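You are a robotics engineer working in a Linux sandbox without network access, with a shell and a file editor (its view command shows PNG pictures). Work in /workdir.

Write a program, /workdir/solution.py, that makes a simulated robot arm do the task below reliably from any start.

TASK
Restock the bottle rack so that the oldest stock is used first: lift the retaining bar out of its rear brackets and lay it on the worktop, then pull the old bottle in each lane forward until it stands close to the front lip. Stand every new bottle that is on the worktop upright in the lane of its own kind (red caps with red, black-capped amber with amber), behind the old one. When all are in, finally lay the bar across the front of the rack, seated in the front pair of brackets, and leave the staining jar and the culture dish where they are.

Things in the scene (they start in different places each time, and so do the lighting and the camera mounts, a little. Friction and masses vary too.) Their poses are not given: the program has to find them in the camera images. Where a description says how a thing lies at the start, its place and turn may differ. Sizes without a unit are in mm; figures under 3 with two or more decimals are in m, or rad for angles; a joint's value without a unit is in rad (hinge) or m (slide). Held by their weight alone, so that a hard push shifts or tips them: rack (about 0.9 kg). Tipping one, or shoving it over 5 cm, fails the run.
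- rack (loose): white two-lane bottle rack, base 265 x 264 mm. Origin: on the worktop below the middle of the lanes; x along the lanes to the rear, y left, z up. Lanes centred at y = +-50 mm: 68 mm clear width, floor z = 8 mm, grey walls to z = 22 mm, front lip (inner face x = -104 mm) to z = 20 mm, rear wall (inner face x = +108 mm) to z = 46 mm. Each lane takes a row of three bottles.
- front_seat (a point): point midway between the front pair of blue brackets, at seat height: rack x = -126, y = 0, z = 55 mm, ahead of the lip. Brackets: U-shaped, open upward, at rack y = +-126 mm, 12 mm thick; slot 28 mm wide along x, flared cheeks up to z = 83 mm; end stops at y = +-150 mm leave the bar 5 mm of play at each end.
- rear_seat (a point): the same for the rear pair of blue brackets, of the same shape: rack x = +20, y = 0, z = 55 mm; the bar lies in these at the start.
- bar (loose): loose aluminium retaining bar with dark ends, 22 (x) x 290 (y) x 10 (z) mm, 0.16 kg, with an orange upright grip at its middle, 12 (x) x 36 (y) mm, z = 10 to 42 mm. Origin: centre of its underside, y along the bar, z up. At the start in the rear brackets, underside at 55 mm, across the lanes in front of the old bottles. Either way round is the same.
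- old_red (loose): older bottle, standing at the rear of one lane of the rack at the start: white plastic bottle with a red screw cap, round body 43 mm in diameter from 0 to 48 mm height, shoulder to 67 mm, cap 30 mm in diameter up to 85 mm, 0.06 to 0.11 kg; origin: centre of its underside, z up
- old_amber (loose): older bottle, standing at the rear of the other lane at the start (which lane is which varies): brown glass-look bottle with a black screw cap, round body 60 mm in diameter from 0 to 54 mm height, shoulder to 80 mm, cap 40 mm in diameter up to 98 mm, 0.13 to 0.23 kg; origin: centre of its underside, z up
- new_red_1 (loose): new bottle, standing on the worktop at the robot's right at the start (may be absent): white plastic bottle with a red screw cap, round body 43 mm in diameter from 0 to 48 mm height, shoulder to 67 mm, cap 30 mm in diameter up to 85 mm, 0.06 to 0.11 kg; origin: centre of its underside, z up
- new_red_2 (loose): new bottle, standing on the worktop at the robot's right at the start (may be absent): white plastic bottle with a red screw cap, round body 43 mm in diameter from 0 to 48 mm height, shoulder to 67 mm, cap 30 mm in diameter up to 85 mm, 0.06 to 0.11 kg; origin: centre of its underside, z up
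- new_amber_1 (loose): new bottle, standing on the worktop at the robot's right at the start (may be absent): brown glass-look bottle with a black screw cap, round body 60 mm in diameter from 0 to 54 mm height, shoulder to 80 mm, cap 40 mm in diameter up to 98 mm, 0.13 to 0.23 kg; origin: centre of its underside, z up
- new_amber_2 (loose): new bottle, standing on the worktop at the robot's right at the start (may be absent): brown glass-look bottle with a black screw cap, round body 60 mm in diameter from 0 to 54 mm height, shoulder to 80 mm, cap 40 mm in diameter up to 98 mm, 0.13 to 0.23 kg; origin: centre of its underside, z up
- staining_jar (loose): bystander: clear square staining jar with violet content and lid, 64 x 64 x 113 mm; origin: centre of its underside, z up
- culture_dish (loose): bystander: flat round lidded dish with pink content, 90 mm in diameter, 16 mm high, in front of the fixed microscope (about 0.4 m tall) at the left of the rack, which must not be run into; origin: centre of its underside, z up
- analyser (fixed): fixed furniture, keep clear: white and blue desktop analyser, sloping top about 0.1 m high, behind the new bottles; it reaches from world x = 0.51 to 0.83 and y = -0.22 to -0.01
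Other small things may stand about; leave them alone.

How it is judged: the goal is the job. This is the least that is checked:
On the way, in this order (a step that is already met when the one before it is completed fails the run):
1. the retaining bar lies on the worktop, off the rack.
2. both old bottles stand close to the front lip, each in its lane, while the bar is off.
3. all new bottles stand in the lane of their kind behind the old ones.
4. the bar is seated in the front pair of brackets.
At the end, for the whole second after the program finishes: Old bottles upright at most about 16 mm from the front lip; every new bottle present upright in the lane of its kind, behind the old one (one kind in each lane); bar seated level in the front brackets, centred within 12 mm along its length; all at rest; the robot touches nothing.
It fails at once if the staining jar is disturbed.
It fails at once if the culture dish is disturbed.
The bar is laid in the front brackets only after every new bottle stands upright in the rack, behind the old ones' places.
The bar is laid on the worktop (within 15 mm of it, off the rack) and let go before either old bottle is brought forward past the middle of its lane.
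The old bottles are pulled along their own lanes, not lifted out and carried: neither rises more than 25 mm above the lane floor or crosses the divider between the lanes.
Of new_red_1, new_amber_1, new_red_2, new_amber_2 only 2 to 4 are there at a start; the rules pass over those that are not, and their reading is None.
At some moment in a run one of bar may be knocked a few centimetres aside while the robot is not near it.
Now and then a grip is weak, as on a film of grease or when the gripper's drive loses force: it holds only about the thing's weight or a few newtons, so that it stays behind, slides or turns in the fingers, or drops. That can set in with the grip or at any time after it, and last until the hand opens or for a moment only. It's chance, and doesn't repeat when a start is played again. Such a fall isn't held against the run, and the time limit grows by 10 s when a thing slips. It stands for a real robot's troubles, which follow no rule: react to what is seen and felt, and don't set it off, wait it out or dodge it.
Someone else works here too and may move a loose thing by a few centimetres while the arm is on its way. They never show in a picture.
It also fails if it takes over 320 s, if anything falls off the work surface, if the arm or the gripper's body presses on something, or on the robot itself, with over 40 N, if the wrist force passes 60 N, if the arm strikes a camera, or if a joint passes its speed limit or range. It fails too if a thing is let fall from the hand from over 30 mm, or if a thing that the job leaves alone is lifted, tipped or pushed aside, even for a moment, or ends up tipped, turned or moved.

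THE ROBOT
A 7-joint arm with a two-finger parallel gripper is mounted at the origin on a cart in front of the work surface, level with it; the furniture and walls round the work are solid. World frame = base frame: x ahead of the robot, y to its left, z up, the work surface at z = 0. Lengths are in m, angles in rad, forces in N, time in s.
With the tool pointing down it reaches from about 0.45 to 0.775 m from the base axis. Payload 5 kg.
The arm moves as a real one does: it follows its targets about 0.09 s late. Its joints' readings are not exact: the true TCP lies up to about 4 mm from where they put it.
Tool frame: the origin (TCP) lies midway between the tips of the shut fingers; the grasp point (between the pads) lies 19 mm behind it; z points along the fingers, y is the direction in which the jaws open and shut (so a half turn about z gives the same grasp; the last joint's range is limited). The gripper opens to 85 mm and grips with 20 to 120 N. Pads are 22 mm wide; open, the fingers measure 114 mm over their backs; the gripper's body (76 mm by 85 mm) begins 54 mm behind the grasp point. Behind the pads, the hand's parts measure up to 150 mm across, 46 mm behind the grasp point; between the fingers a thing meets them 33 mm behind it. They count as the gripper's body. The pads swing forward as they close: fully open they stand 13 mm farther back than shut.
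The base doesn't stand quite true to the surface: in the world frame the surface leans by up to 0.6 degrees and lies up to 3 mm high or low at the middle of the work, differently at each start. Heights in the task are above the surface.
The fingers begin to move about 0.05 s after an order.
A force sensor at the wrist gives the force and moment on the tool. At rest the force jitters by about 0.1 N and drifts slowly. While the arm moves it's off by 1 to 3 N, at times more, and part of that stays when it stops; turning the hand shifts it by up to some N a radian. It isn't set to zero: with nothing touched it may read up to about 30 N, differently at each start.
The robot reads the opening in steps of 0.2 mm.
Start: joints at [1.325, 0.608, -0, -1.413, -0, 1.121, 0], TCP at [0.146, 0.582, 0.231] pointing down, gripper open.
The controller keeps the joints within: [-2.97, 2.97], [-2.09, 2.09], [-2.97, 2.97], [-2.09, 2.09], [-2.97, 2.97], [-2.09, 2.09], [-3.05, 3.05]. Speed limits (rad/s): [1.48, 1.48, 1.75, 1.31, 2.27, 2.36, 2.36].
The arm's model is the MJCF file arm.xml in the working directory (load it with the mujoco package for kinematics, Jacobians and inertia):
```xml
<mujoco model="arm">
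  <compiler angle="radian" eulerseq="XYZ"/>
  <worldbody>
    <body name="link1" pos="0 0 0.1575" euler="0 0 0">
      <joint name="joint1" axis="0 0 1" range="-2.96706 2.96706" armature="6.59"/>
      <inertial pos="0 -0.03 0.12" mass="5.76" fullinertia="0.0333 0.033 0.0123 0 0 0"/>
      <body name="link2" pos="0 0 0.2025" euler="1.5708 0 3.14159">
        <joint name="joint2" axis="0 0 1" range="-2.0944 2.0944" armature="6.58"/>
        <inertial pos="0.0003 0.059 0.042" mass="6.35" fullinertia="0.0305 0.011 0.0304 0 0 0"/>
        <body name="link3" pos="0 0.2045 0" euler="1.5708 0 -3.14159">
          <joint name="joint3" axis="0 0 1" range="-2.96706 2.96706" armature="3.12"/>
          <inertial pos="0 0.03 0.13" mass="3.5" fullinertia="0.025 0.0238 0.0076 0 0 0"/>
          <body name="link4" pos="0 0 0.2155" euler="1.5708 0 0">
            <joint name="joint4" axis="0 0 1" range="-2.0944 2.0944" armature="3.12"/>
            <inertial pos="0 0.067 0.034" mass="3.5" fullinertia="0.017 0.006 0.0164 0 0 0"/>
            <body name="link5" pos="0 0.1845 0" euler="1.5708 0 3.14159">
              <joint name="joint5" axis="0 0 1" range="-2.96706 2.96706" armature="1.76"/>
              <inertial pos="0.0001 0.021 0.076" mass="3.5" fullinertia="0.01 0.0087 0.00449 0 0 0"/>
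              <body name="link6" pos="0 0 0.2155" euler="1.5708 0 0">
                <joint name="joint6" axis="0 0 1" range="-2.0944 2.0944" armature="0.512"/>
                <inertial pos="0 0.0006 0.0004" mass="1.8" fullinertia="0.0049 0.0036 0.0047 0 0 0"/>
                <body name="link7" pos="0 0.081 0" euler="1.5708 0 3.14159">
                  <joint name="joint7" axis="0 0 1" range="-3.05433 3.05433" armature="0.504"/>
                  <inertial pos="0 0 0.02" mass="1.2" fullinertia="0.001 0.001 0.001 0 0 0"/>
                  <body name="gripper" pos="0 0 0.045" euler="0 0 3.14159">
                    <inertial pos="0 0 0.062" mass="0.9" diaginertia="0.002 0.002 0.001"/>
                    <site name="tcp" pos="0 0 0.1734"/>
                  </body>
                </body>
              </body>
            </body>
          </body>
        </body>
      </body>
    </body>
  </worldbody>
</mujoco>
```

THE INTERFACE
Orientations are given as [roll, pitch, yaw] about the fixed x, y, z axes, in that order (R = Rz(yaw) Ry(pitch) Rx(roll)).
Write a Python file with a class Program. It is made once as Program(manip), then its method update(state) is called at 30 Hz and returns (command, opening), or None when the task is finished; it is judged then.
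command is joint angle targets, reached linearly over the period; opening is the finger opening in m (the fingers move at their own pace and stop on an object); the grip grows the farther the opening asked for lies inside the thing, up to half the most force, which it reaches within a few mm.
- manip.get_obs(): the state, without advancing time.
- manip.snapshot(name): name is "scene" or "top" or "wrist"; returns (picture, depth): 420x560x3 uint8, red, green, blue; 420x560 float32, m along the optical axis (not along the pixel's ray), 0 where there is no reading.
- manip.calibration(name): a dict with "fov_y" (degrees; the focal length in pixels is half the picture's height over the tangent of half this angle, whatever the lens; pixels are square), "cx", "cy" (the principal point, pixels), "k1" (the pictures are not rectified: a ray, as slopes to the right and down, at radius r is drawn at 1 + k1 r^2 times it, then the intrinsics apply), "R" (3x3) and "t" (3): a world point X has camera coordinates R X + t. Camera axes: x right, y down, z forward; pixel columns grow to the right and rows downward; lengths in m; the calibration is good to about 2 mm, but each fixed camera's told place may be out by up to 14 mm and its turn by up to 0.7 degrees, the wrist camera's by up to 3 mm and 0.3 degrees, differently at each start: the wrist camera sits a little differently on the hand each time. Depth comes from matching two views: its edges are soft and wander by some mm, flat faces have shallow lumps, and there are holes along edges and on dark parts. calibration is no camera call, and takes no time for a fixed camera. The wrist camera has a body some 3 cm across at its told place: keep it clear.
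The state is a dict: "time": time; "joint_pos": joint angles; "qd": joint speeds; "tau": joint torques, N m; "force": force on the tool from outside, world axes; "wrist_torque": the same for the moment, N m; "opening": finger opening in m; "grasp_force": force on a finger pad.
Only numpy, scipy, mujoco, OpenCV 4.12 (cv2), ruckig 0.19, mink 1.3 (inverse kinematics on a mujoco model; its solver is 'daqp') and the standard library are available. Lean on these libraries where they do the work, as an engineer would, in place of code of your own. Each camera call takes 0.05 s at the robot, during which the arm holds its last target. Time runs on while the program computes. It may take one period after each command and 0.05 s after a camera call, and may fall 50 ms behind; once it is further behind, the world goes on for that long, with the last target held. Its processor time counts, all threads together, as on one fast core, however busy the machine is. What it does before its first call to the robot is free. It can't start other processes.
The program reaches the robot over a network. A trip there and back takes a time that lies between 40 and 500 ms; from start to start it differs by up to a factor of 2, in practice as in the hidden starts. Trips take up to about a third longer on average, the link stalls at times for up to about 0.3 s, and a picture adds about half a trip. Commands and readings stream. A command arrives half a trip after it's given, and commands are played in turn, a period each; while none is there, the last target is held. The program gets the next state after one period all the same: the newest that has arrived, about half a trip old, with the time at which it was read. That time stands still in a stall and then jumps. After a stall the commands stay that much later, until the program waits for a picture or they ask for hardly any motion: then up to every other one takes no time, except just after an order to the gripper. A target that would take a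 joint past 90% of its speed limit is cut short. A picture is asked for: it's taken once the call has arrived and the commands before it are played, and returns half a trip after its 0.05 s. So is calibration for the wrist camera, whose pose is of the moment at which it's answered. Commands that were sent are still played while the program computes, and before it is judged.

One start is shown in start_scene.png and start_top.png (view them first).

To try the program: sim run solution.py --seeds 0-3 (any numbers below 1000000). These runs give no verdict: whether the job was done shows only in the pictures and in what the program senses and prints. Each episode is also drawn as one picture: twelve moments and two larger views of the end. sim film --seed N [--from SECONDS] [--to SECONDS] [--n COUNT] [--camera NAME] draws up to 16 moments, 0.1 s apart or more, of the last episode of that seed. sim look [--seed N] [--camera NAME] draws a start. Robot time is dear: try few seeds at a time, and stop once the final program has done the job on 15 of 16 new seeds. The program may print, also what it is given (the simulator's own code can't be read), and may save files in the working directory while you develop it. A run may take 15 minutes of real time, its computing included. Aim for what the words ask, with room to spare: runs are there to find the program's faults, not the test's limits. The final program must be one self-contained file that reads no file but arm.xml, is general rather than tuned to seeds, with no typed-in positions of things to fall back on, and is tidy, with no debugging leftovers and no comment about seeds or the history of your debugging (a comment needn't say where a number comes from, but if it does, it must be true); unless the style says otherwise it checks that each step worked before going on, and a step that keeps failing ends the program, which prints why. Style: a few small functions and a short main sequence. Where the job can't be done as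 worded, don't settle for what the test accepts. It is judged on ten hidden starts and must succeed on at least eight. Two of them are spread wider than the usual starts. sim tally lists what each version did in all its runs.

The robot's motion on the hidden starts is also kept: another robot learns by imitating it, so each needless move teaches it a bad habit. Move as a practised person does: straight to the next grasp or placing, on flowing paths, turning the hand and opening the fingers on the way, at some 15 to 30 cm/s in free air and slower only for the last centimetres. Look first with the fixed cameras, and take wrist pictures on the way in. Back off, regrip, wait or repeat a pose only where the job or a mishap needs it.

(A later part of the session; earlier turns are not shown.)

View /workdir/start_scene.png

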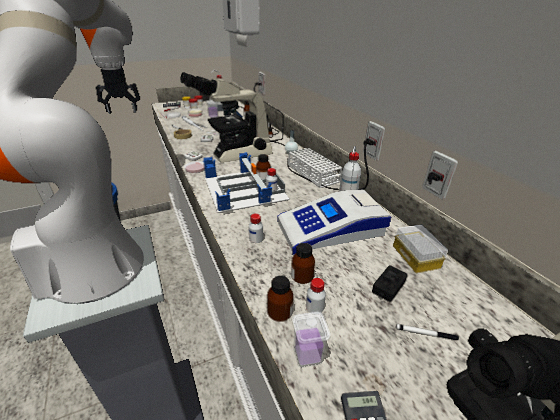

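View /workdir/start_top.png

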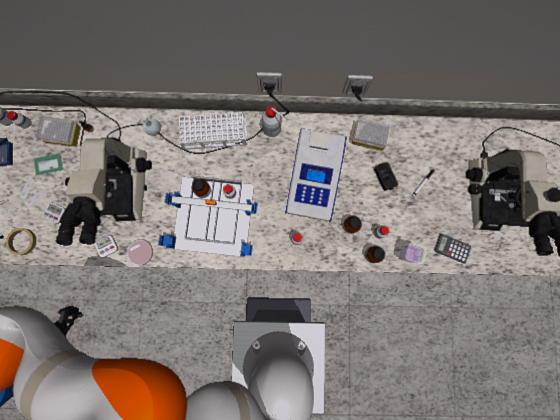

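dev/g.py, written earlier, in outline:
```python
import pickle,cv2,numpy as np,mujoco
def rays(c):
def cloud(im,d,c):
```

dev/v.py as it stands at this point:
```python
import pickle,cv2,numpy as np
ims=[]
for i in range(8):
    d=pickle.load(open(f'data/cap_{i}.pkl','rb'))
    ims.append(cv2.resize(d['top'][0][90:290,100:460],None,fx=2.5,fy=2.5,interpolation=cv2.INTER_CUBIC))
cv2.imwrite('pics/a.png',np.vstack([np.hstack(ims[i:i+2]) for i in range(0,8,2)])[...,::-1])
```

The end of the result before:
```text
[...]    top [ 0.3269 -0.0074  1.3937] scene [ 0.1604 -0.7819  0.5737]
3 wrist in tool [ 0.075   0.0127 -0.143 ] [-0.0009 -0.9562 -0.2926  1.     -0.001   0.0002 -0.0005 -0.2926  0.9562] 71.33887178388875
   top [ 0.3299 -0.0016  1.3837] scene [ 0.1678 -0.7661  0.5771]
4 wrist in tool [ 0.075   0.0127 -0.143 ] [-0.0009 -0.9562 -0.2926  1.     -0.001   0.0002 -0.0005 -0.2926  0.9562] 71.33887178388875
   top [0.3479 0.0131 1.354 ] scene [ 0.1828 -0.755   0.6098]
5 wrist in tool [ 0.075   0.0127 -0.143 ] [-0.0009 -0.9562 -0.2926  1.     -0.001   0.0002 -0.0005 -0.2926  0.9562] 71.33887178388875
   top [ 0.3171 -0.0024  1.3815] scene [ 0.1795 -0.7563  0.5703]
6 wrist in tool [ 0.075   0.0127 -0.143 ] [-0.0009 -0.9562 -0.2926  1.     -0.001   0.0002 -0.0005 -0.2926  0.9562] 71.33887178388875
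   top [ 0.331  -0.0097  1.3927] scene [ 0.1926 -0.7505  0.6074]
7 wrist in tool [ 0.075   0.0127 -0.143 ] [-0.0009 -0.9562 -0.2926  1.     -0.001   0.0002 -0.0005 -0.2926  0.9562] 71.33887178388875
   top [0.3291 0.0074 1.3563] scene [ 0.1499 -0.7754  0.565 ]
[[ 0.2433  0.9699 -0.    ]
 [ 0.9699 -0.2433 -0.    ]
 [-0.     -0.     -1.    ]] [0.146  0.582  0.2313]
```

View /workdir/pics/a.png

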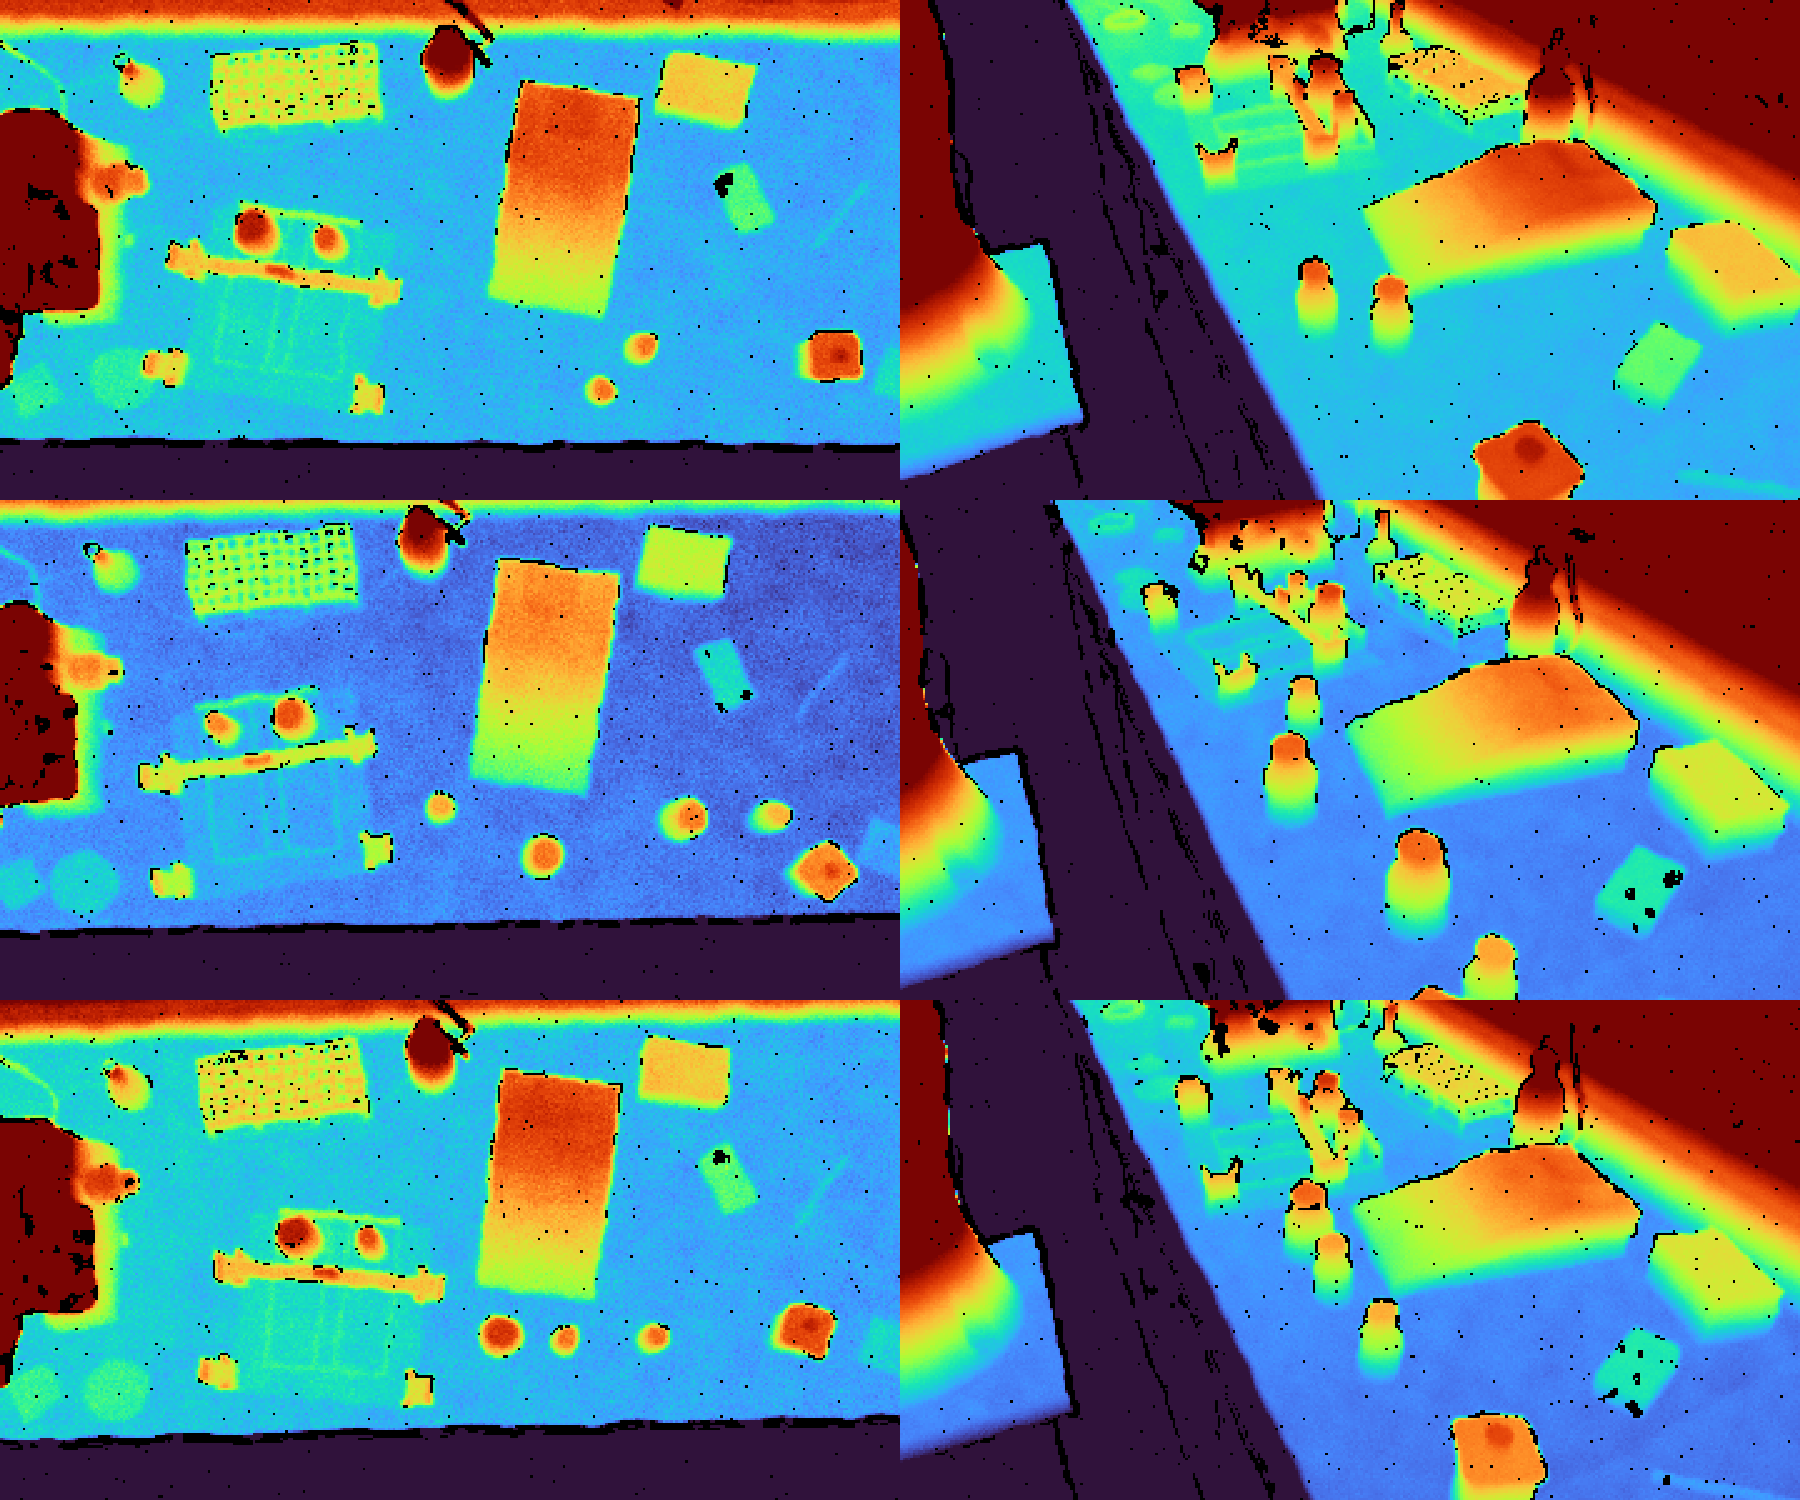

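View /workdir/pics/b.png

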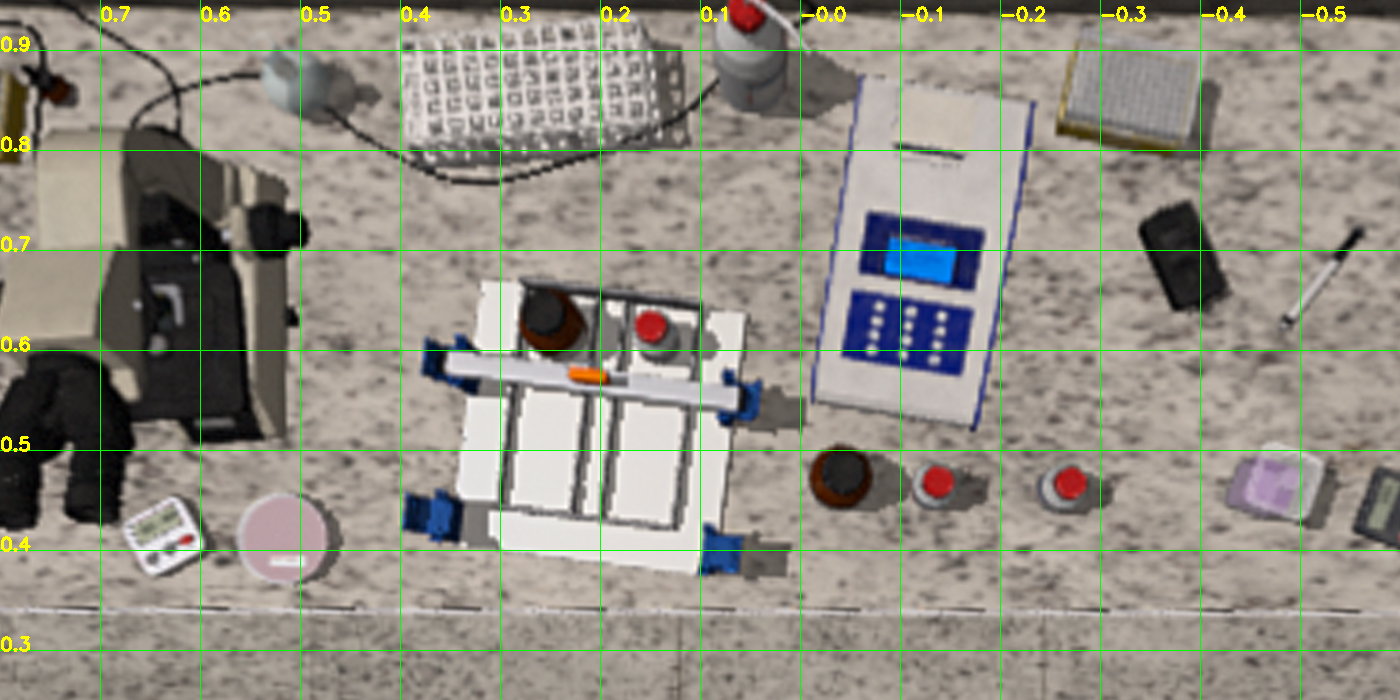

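```bash
cd /workdir; cat > dev/ex1.py <<'E'
import numpy as np, pickle, time, glob, mujoco, mink, cv2, ruckig
DT=1/30
def down(yaw):
    c,s=np.cos(yaw),np.sin(yaw)
    return np.array([[c,s,0],[s,-c,0],[0,0,-1.]])
class Program:
    def __init__(s, m):
        s.m=m
        s.model=mujoco.MjModel.from_xml_path('arm.xml')
        s.cfg=mink.Configuration(s.model)
        s.task=mink.FrameTask('tcp','site',1.0,0.1)
        s.post=mink.PostureTask(s.model,[0,0,0.01,0,0,0,0]);s.post.set_target(np.zeros(7))
        s.lim=[mink.ConfigurationLimit(s.model,min_distance_from_limits=0.03)]
        s.st=m.get_obs();s.cfg.update(s.st['joint_pos']);s.op=.085
        s.pose=np.array([.146,.582,.2313,1.325])
        s.pics=[];s.log=[];s.g=s.main()
    def ik(s,p):
        s.task.set_target(mink.SE3.from_rotation_and_translation(mink.SO3.from_matrix(down(p[3])),p[:3]))
        for _ in range(2):
            s.cfg.integrate_inplace(mink.solve_ik(s.cfg,[s.task,s.post],1.,'daqp',damping=1e-6,limits=s.lim),1.)
        return s.cfg.q.copy()
    def go(s,p,T):
        p=np.array(p);a=s.pose;n=int(T/DT);t0=time.process_time()
        for i in range(1,n+1):
            u=i/n;u=u**3*(10-15*u+6*u*u)
            yield s.ik(a+(p-a)*u)
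        s.pose=p
    def snap(s,c):
        t=s.st['time']
        im,d=s.m.snapshot(c);o=s.m.get_obs();cal=s.m.calibration(c)
        s.pics.append((c,im,d,cal,o,s.pose.copy(),s.cfg.q.copy()));print(c,t,o['time'],s.m.get_obs()['time'],np.round(o['joint_pos']-s.cfg.q,4))
        return im,d,cal
    def main(s):
        im,d,c=s.snap('top');s.snap('wrist')
        f=210/np.tan(np.radians(c['fov_y'])/2)
        u,v=np.meshgrid(np.arange(560),np.arange(420))
        P=(np.stack([(u-c['cx'])/f*d,(v-c['cy'])/f*d,d],-1)-c['t'])@c['R']
        h=cv2.cvtColor(im,cv2.COLOR_RGB2HSV)
        k=(h[...,0]>8)&(h[...,0]<22)&(h[...,1]>170)&(h[...,2]>110)&(P[...,2]<.13)&(P[...,2]>.05)&(P[...,0]>.4)&(abs(P[...,1]-.2)<.15)
        g=np.median(P[k],0);print(g)
        yield from s.go([.42,.3,.24,.5],2.)
        yield from s.go([g[0],g[1],.22,0],1.5);s.snap('wrist');s.snap('top');s.snap('scene')
        yield from s.go([g[0],g[1],.15,0],1.);s.snap('wrist')
        yield from s.go([g[0]-.146,g[1],.15,0],1.5);s.snap('wrist')
        yield from s.go([.44,-.1,.16,0],2.);s.snap('wrist')
        yield from s.go([.44,-.25,.16,0],1.5);s.snap('wrist')
        for o in (.06,.04,.03,0.):
            s.op=o
            yield from s.go(s.pose,.8);s.snap('wrist')
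        pickle.dump((s.pics,s.log),open('data/ex_%d.pkl'%len(glob.glob('data/ex_*')),'wb'))
    def update(s,st):
        s.st=st;t=time.process_time()
        q=next(s.g,None)
        s.log.append((st,q,s.op,time.process_time()-t))
        return None if q is None else (q,s.op)
E
sim run dev/ex1.py --seeds 1-2; cat > dev/v.py <<'E'
import pickle,cv2,numpy as np,sys
sys.path.insert(0,'dev');from g import *
pics,log=pickle.load(open('data/ex_0.pkl','rb'))
ims=[]
for i in (2,5,6,7,10,3):
    c,im,d,cal,o,pose,q=pics[i]
    z=cloud(im,d,cal)[...,2]
    h=cv2.applyColorMap(np.clip((z+.02)/.2*255,0,255).astype('u1'),cv2.COLORMAP_TURBO);h[d==0]=0
    ims.append(np.hstack([im[...,::-1],h]))
cv2.imwrite('pics/a.png',np.vstack([np.hstack(ims[i:i+2]) for i in range(0,6,2)]))
print(np.median([l[3] for l in log]))
E
python dev/v.py
```

View /workdir/pics/a.png

```text
seed 1: ran (20.82 s)
  peaks (forces smoothed over 0.04 s; joint_speed as a share of its limit): {'wrist_N': 4.06, 'joint_speed': 0.56}
  printed:
    top 0.0 0.2417 0.2417 [-0.  0. -0. -0. -0. -0.  0.]
    wrist 0.0 0.6333 0.85 [ 0. -0. -0.  0.  0. -0. -0.]
    [0.54751913 0.28726819 0.08821431]
    wrist 4.3417 4.725 4.925 [-0.      0.     -0.     -0.      0.     -0.     -0.0001]
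    top 4.3417 5.3167 5.3167 [ 0. -0. -0. -0.  0. -0. -0.]
    scene 4.3417 5.6417 5.6417 [-0.  0.  0. -0. -0. -0.  0.]
    wrist 6.6667 7.0417 7.2417 [-0.      0.      0.      0.     -0.      0.0001 -0.    ]
    wrist 8.7417 9.1167 9.3083 [ 0.  0.  0.  0.  0.  0. -0.]
    wrist 11.3083 11.6833 11.9083 [ 0.     -0.     -0.     -0.     -0.     -0.      0.0001]
    wrist 13.4083 13.7583 13.95 [ 0.     -0.     -0.     -0.     -0.     -0.      0.0001]
    wrist 14.75 15.0917 15.3 [ 0.  0.  0. -0. -0. -0.  0.]
    wrist 16.0917 16.475 16.6667 [ 0.  0.  0.  0.  0. -0. -0.]
    wrist 17.45 17.8667 18.0667 [ 0. -0.  0.  0.  0. -0.  0.]
    wrist 18.825 19.2083 19.425 [-0. -0.  0.  0.  0. -0. -0.]
seed 2: ran (18.42 s, 0.07 s of it while the program computed)
  peaks (forces smoothed over 0.04 s; joint_speed as a share of its limit): {'wrist_N': 3.55, 'joint_speed': 0.46}; upsets: ['new_red_1 was moved 19 mm at 9.6 s']
  printed:
    top 0.0 0.2417 0.2417 [-0. -0. -0.  0.  0. -0. -0.]
    wrist 0.0 0.4333 0.55 [-0.  0. -0.  0.  0. -0. -0.]
    [0.55562029 0.19555911 0.10316429]
    wrist 4.05 4.2583 4.375 [ 0.0001 -0.0001 -0.     -0.0001 -0.     -0.0001 -0.0001]
    top 4.05 4.5833 4.5833 [ 0.  0.  0.  0. -0. -0.  0.]
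    scene 4.05 4.9417 4.9417 [ 0. -0.  0.  0. -0. -0.  0.]
    wrist 5.9333 6.175 6.2833 [-0.     -0.      0.      0.      0.      0.0002 -0.    ]
    wrist 7.7667 8.0 8.125 [-0.      0.      0.      0.0001  0.      0.0001 -0.0001]
    wrist 10.125 10.4 10.5083 [ 0.0001 -0.     -0.     -0.0001 -0.     -0.      0.0002]
    wrist 12.0083 12.2667 12.3667 [ 0.     -0.     -0.     -0.     -0.     -0.      0.0001]
    wrist 13.1667 13.4 13.5 [-0. -0. -0.  0.  0. -0.  0.]
    wrist 14.3083 14.5333 14.6333 [ 0. -0.  0.  0. -0. -0.  0.]
    wrist 15.4333 15.6583 15.7833 [ 0.  0.  0.  0.  0. -0. -0.]
    wrist 16.5833 16.7917 16.9917 [ 0. -0.  0.  0. -0. -0.  0.]
seed 1 drawn, picture: /workdir/pics/film_10_1.png
seed 2 drawn, picture: /workdir/pics/film_10_2.png
2 run
0.0
```

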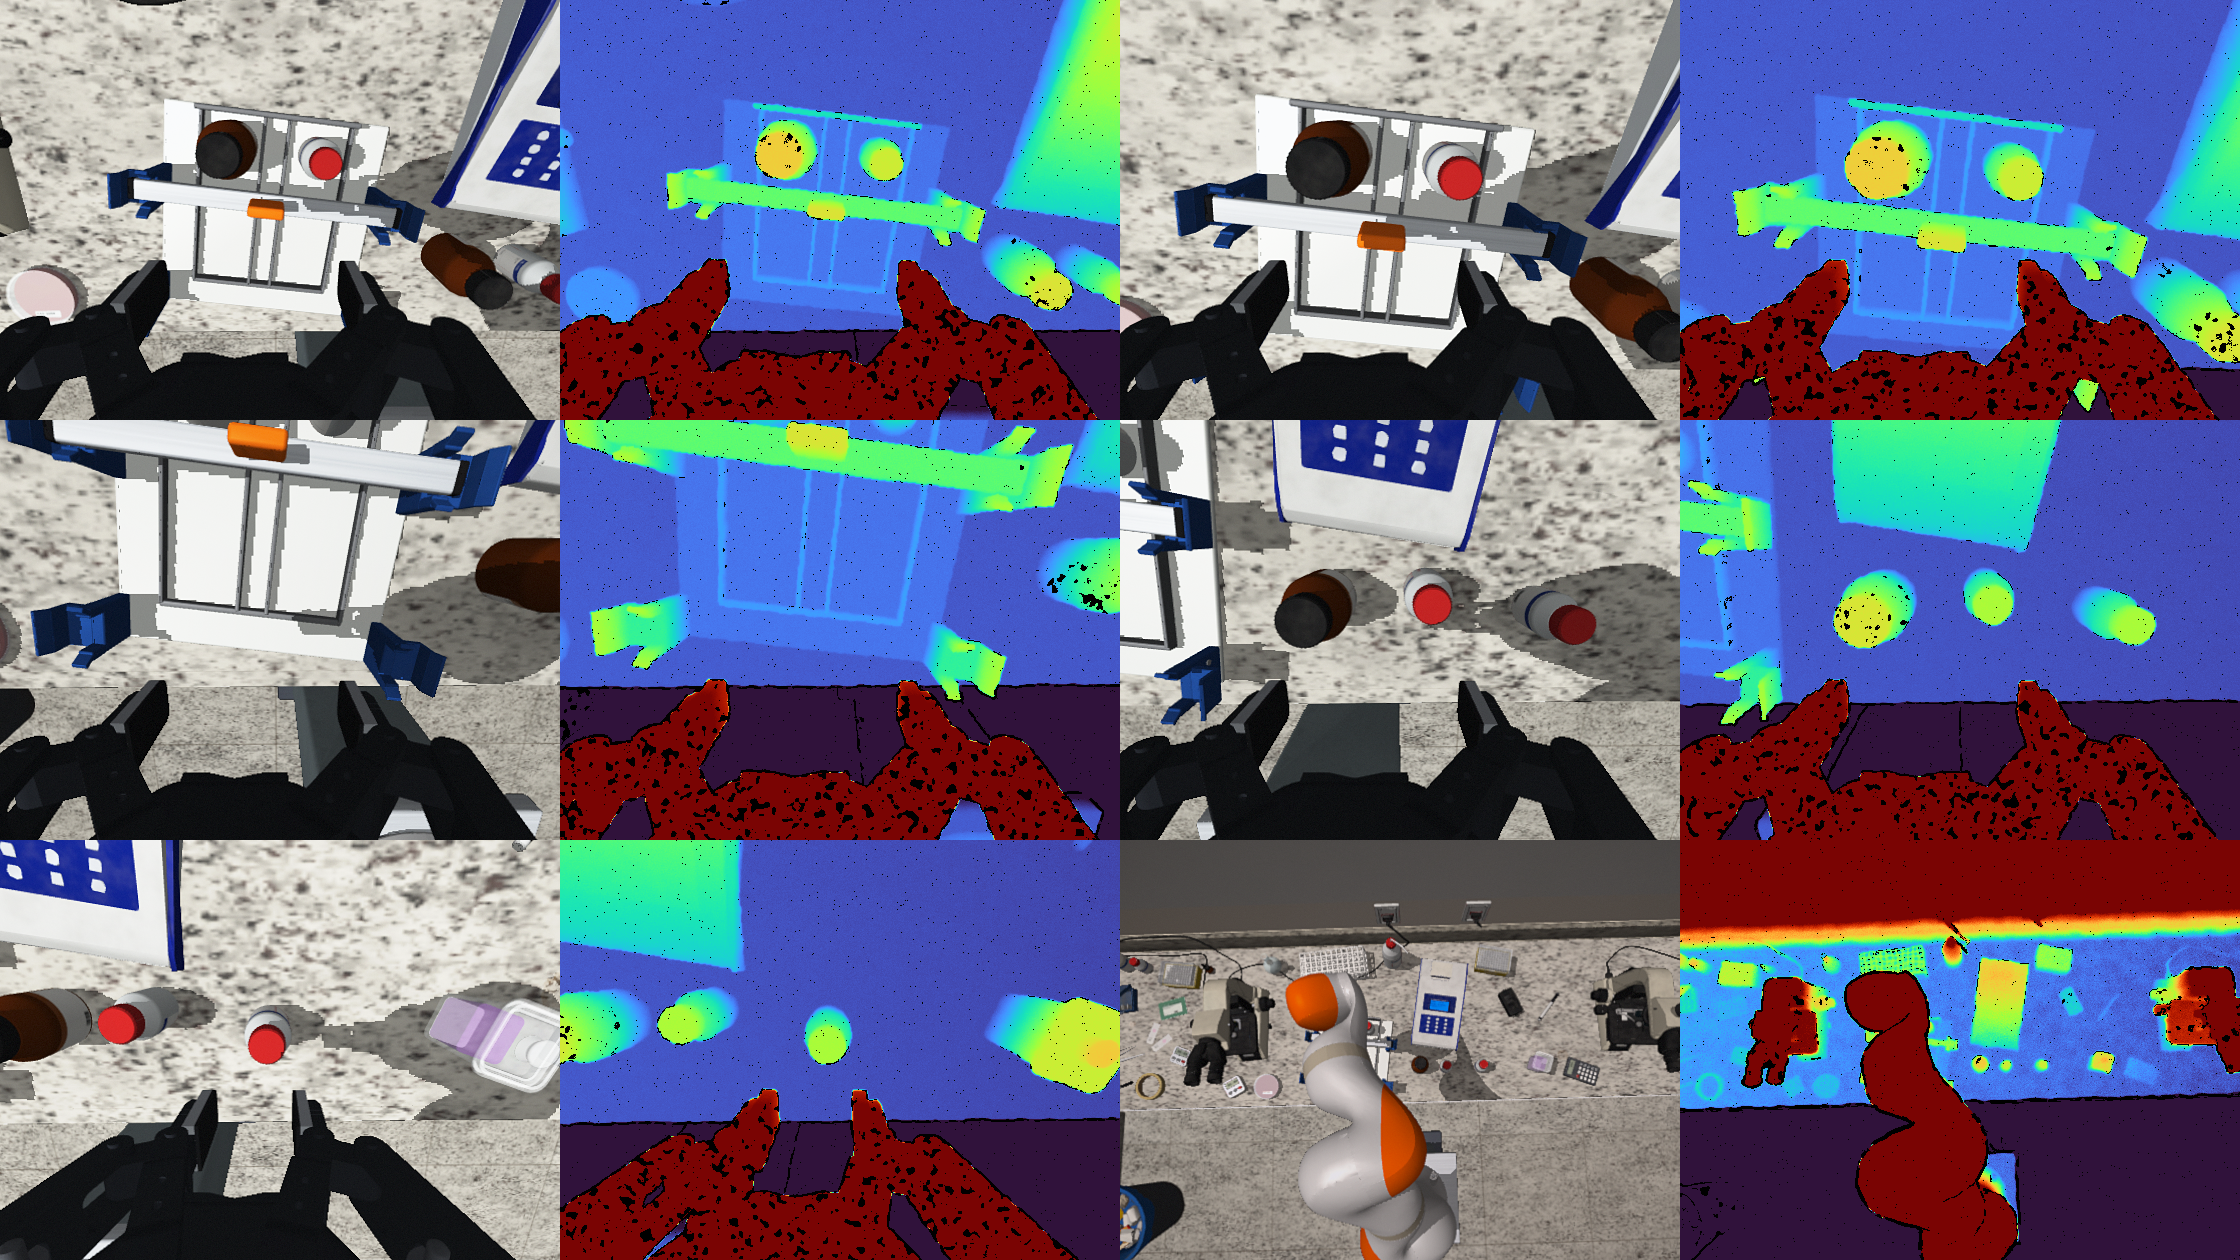

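```bash
cd /workdir; cat > dev/v.py <<'E'
import pickle,cv2,numpy as np,sys
sys.path.insert(0,'dev');from g import *
pics,log=pickle.load(open('data/ex_0.pkl','rb'))
out=[]
for i in (5,6):
    c,im,d,cal,o,pose,q=pics[i]
    im2=cv2.resize(im,None,fx=2,fy=2,interpolation=cv2.INTER_CUBIC)[...,::-1]
    P=cloud(im,d,cal);k=(d>0)&(P[...,2]<.12)&(P[...,2]>-.02)
    p=P[k];o=np.argsort(p[:,2]);p=p[o]
    H=np.zeros((840,840,3),'u1')
    r=((.74-p[:,0])*2000).astype(int);cc=((.41-p[:,1])*2000).astype(int);ok=(r>0)&(r<838)&(cc>0)&(cc<838)
    col=cv2.applyColorMap(np.clip((p[:,2]+.01)/.12*255,0,255).astype('u1'),cv2.COLORMAP_TURBO)[:,0]
    for a in (0,1):
      for b in (0,1): H[r[ok]+a,cc[ok]+b]=col[ok]
    out.append(np.hstack([im2,H]))
    t=p[abs(p[:,2]-np.percentile(p[:,2],20))<.004];A=np.c_[t[:,:2],np.ones(len(t))];w=np.linalg.lstsq(A,t[:,2],rcond=None)[0];print(w,(A@w-t[:,2]).std())
    print(np.round(P[150 if i==6 else 275,150:400,2]*1000).astype(int))
cv2.imwrite('pics/a.png',np.vstack(out))
for l in log[-100:]: print(round(l[0]['time'],2),l[2],round(l[0]['opening'],4),round(l[0]['grasp_force'],1),end=' | ')
E
python dev/v.py
```

View /workdir/pics/a.png

View /workdir/pics/film_10_2.png

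```text
[-0.0044  0.0052  0.0015] 0.0007766750454523377
[180 180 179 178 178 174 174 173 173 172 171 170 169 168 166 166 164 155 293 293  10   9   8  12  22  23  23  21  18  17 293  11  10   8  10  10   9
   9   9   9  10  10   9   9  10   8   9  10   7   8   9   8   8   8   8   8   8   9  10   9   8   9   8   9   8   8   8  10   8   8   8   9   9  10
   8   9 293   8   8   8   8   7   9  10   8   9   9   9   9   9   8   9   9  10  14  21  22  22  17  11   8  10   9   8   9   8   8   9   9   8  10
   8   9   8   9   9   8   8   9   7  10  17  22  22  18  11   7   8   8   9   9   8   9   9   8   9   8   8   8   9   9   9   8   9   8   9   8   8
   8   7  10  10   9   9   9   7   8   7   9   7   8   9   8   8   8   9   9   7   9   8   8   9   8   9   8   9   7   7   9   8   8   8   9   7   8
   9  12 293 146 164 168 171 170 174 293 176 179 179 181 181 180 181 181 180 180 180 180 181 180 180 181 180 178 176 175 174 293 174 173 173 172 165
 293 293  13   9   8   8   9   7   4  -1   0   0   0   1   0   0   1   2  -1  -1  -1  -1   1   0  -1  -1   0   0]
[-0.0037  0.0034  0.0011] 0.0008201373480536105
[  8   8   9   8   9   9   8   9  11  21  21  22  22  19  17  13  11   9  10   7   8   7   9   9   9   7   8   8   9   8   8   9   8   7   8   6   8
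   8   8   8   9   9   7   8   8 293   8   9   9   9   9   8   8   7   8   8   8   8   8   8   8   9   8   9  10   9   8   8   8   8   9   8   8   8
   8  10   8   7   8   8   9   6   8   7   8   7   7  13  19  21  22  22  20  14  11   7   7   7   8   8   8   8   8  10   8   9   8   8   9  10 293
   7   8   9   9   9   8   7  11  18  22  21  22  14  10   8   8   8   8   8   8   8   8   8   7   8   7   8   9   8   7   9   8   8   9   8   9   6
   8   9 293   9   8   7  10   7   8   8   8   8   9   8   9   8   9   9   8   9   9   8   8   8   8   8   7   9   8   8   9   7   7   8   9   8   7
   7   9   8   7   7   7   8   8   7  10  15  16  21  21  22  21  18  11   9   7   7   7   7   8   8   8   8   7   8   7   8   7   8   7   9   7   7
   9   9   8   9   9   9   7   8   7   8   7   7   8   8   8   8   7   8   8   8   4   1   0   0  -1   0   0  -1]
11.87 0.085 0.085 0.0 | 11.92 0.085 0.085 0.0 | 11.95 0.085 0.085 0.0 | 11.98 0.085 0.085 0.0 | 12.01 0.06 0.085 0.0 | 12.4 0.06 0.085 0.0 | 12.43 0.06 0.085 0.0 | 12.47 0.06 0.085 0.0 | 12.49 0.06 0.085 0.0 | 12.53 0.06 0.0845 0.0 | 12.57 0.06 0.0805 0.0 | 12.6 0.06 0.0762 0.0 | 12.62 0.06 0.0739 0.0 | 12.65 0.06 0.0693 0.0 | 12.7 0.06 0.0622 0.0 | 12.72 0.06 0.0606 0.0 | 12.76 0.06 0.06 0.0 | 12.8 0.06 0.06 0.0 | 12.82 0.06 0.06 0.0 | 12.87 0.06 0.06 0.0 | 12.89 0.06 0.06 0.0 | 12.93 0.06 0.06 0.0 | 12.97 0.06 0.06 0.0 | 12.98 0.06 0.06 0.0 | 13.03 0.06 0.06 0.0 | 13.07 0.06 0.06 0.0 | 13.09 0.06 0.06 0.0 | 13.13 0.06 0.06 0.0 | 13.17 0.04 0.06 0.0 | 13.53 0.04 0.06 0.0 | 13.57 0.04 0.06 0.0 | 13.61 0.04 0.06 0.0 | 13.63 0.04 0.06 0.0 | 13.68 0.04 0.0595 0.0 | 13.7 0.04 0.0565 0.0 | 13.73 0.04 0.0517 0.0 | 13.76 0.04 0.048 0.0 | 13.8 0.04 0.0418 0.0 | 13.83 0.04 0.0402 0.0 | 13.87 0.04 0.04 0.0 | 13.9 0.04 0.04 0.0 | 13.94 0.04 0.04 0.0 | 13.97 0.04 0.04 0.0 | 14.01 0.04 0.04 0.0 | 14.03 0.04 0.04 0.0 | 14.07 0.04 0.04 0.0 | 14.11 0.04 0.04 0.0 | 14.13 0.04 0.04 0.0 | 14.18 0.04 0.04 0.0 | 14.21 0.04 0.04 0.0 | 14.23 0.04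 0.04 0.0 | 14.27 0.04 0.04 0.0 | 14.31 0.03 0.04 0.0 | 14.65 0.03 0.04 0.0 | 14.7 0.03 0.04 0.0 | 14.73 0.03 0.04 0.0 | 14.75 0.03 0.04 0.0 | 14.8 0.03 0.0395 0.0 | 14.83 0.03 0.0354 0.0 | 14.87 0.03 0.0309 0.0 | 14.9 0.03 0.0301 0.0 | 14.93 0.03 0.0301 0.0 | 14.97 0.03 0.0301 0.0 | 14.99 0.03 0.0301 0.0 | 15.01 0.03 0.0301 0.0 | 15.07 0.03 0.0301 0.0 | 15.1 0.03 0.0301 0.0 | 15.13 0.03 0.0301 0.0 | 15.17 0.03 0.0301 0.0 | 15.2 0.03 0.0301 0.0 | 15.23 0.03 0.0301 0.0 | 15.27 0.03 0.0301 0.0 | 15.3 0.03 0.0301 0.0 | 15.33 0.03 0.0301 0.0 | 15.37 0.03 0.0301 0.0 | 15.38 0.03 0.0301 0.0 | 15.43 0.0 0.0301 0.0 | 15.82 0.0 0.0301 0.0 | 15.85 0.0 0.0301 0.0 | 15.88 0.0 0.0301 0.0 | 15.91 0.0 0.0301 0.0 | 15.95 0.0 0.0294 0.0 | 15.98 0.0 0.0253 0.0 | 16.02 0.0 0.0205 0.0 | 16.05 0.0 0.0155 0.0 | 16.07 0.0 0.0117 0.0 | 16.11 0.0 0.0067 0.0 | 16.15 0.0 0.001 0.0 | 16.18 0.0 0.0002 0.0 | 16.22 0.0 0.0 0.0 | 16.23 0.0 0.0 0.0 | 16.28 0.0 0.0 0.0 | 16.3 0.0 0.0 0.0 | 16.35 0.0 0.0 0.0 | 16.38 0.0 0.0 0.0 | 16.42 0.0 0.0 0.0 | 16.44 0.0 0.0 0.0 | 16.48 0.0 0.0 0.0 | 16.51 0.0 0.0 0.0 | 16.55 0.0 0.0 0.0 |
```

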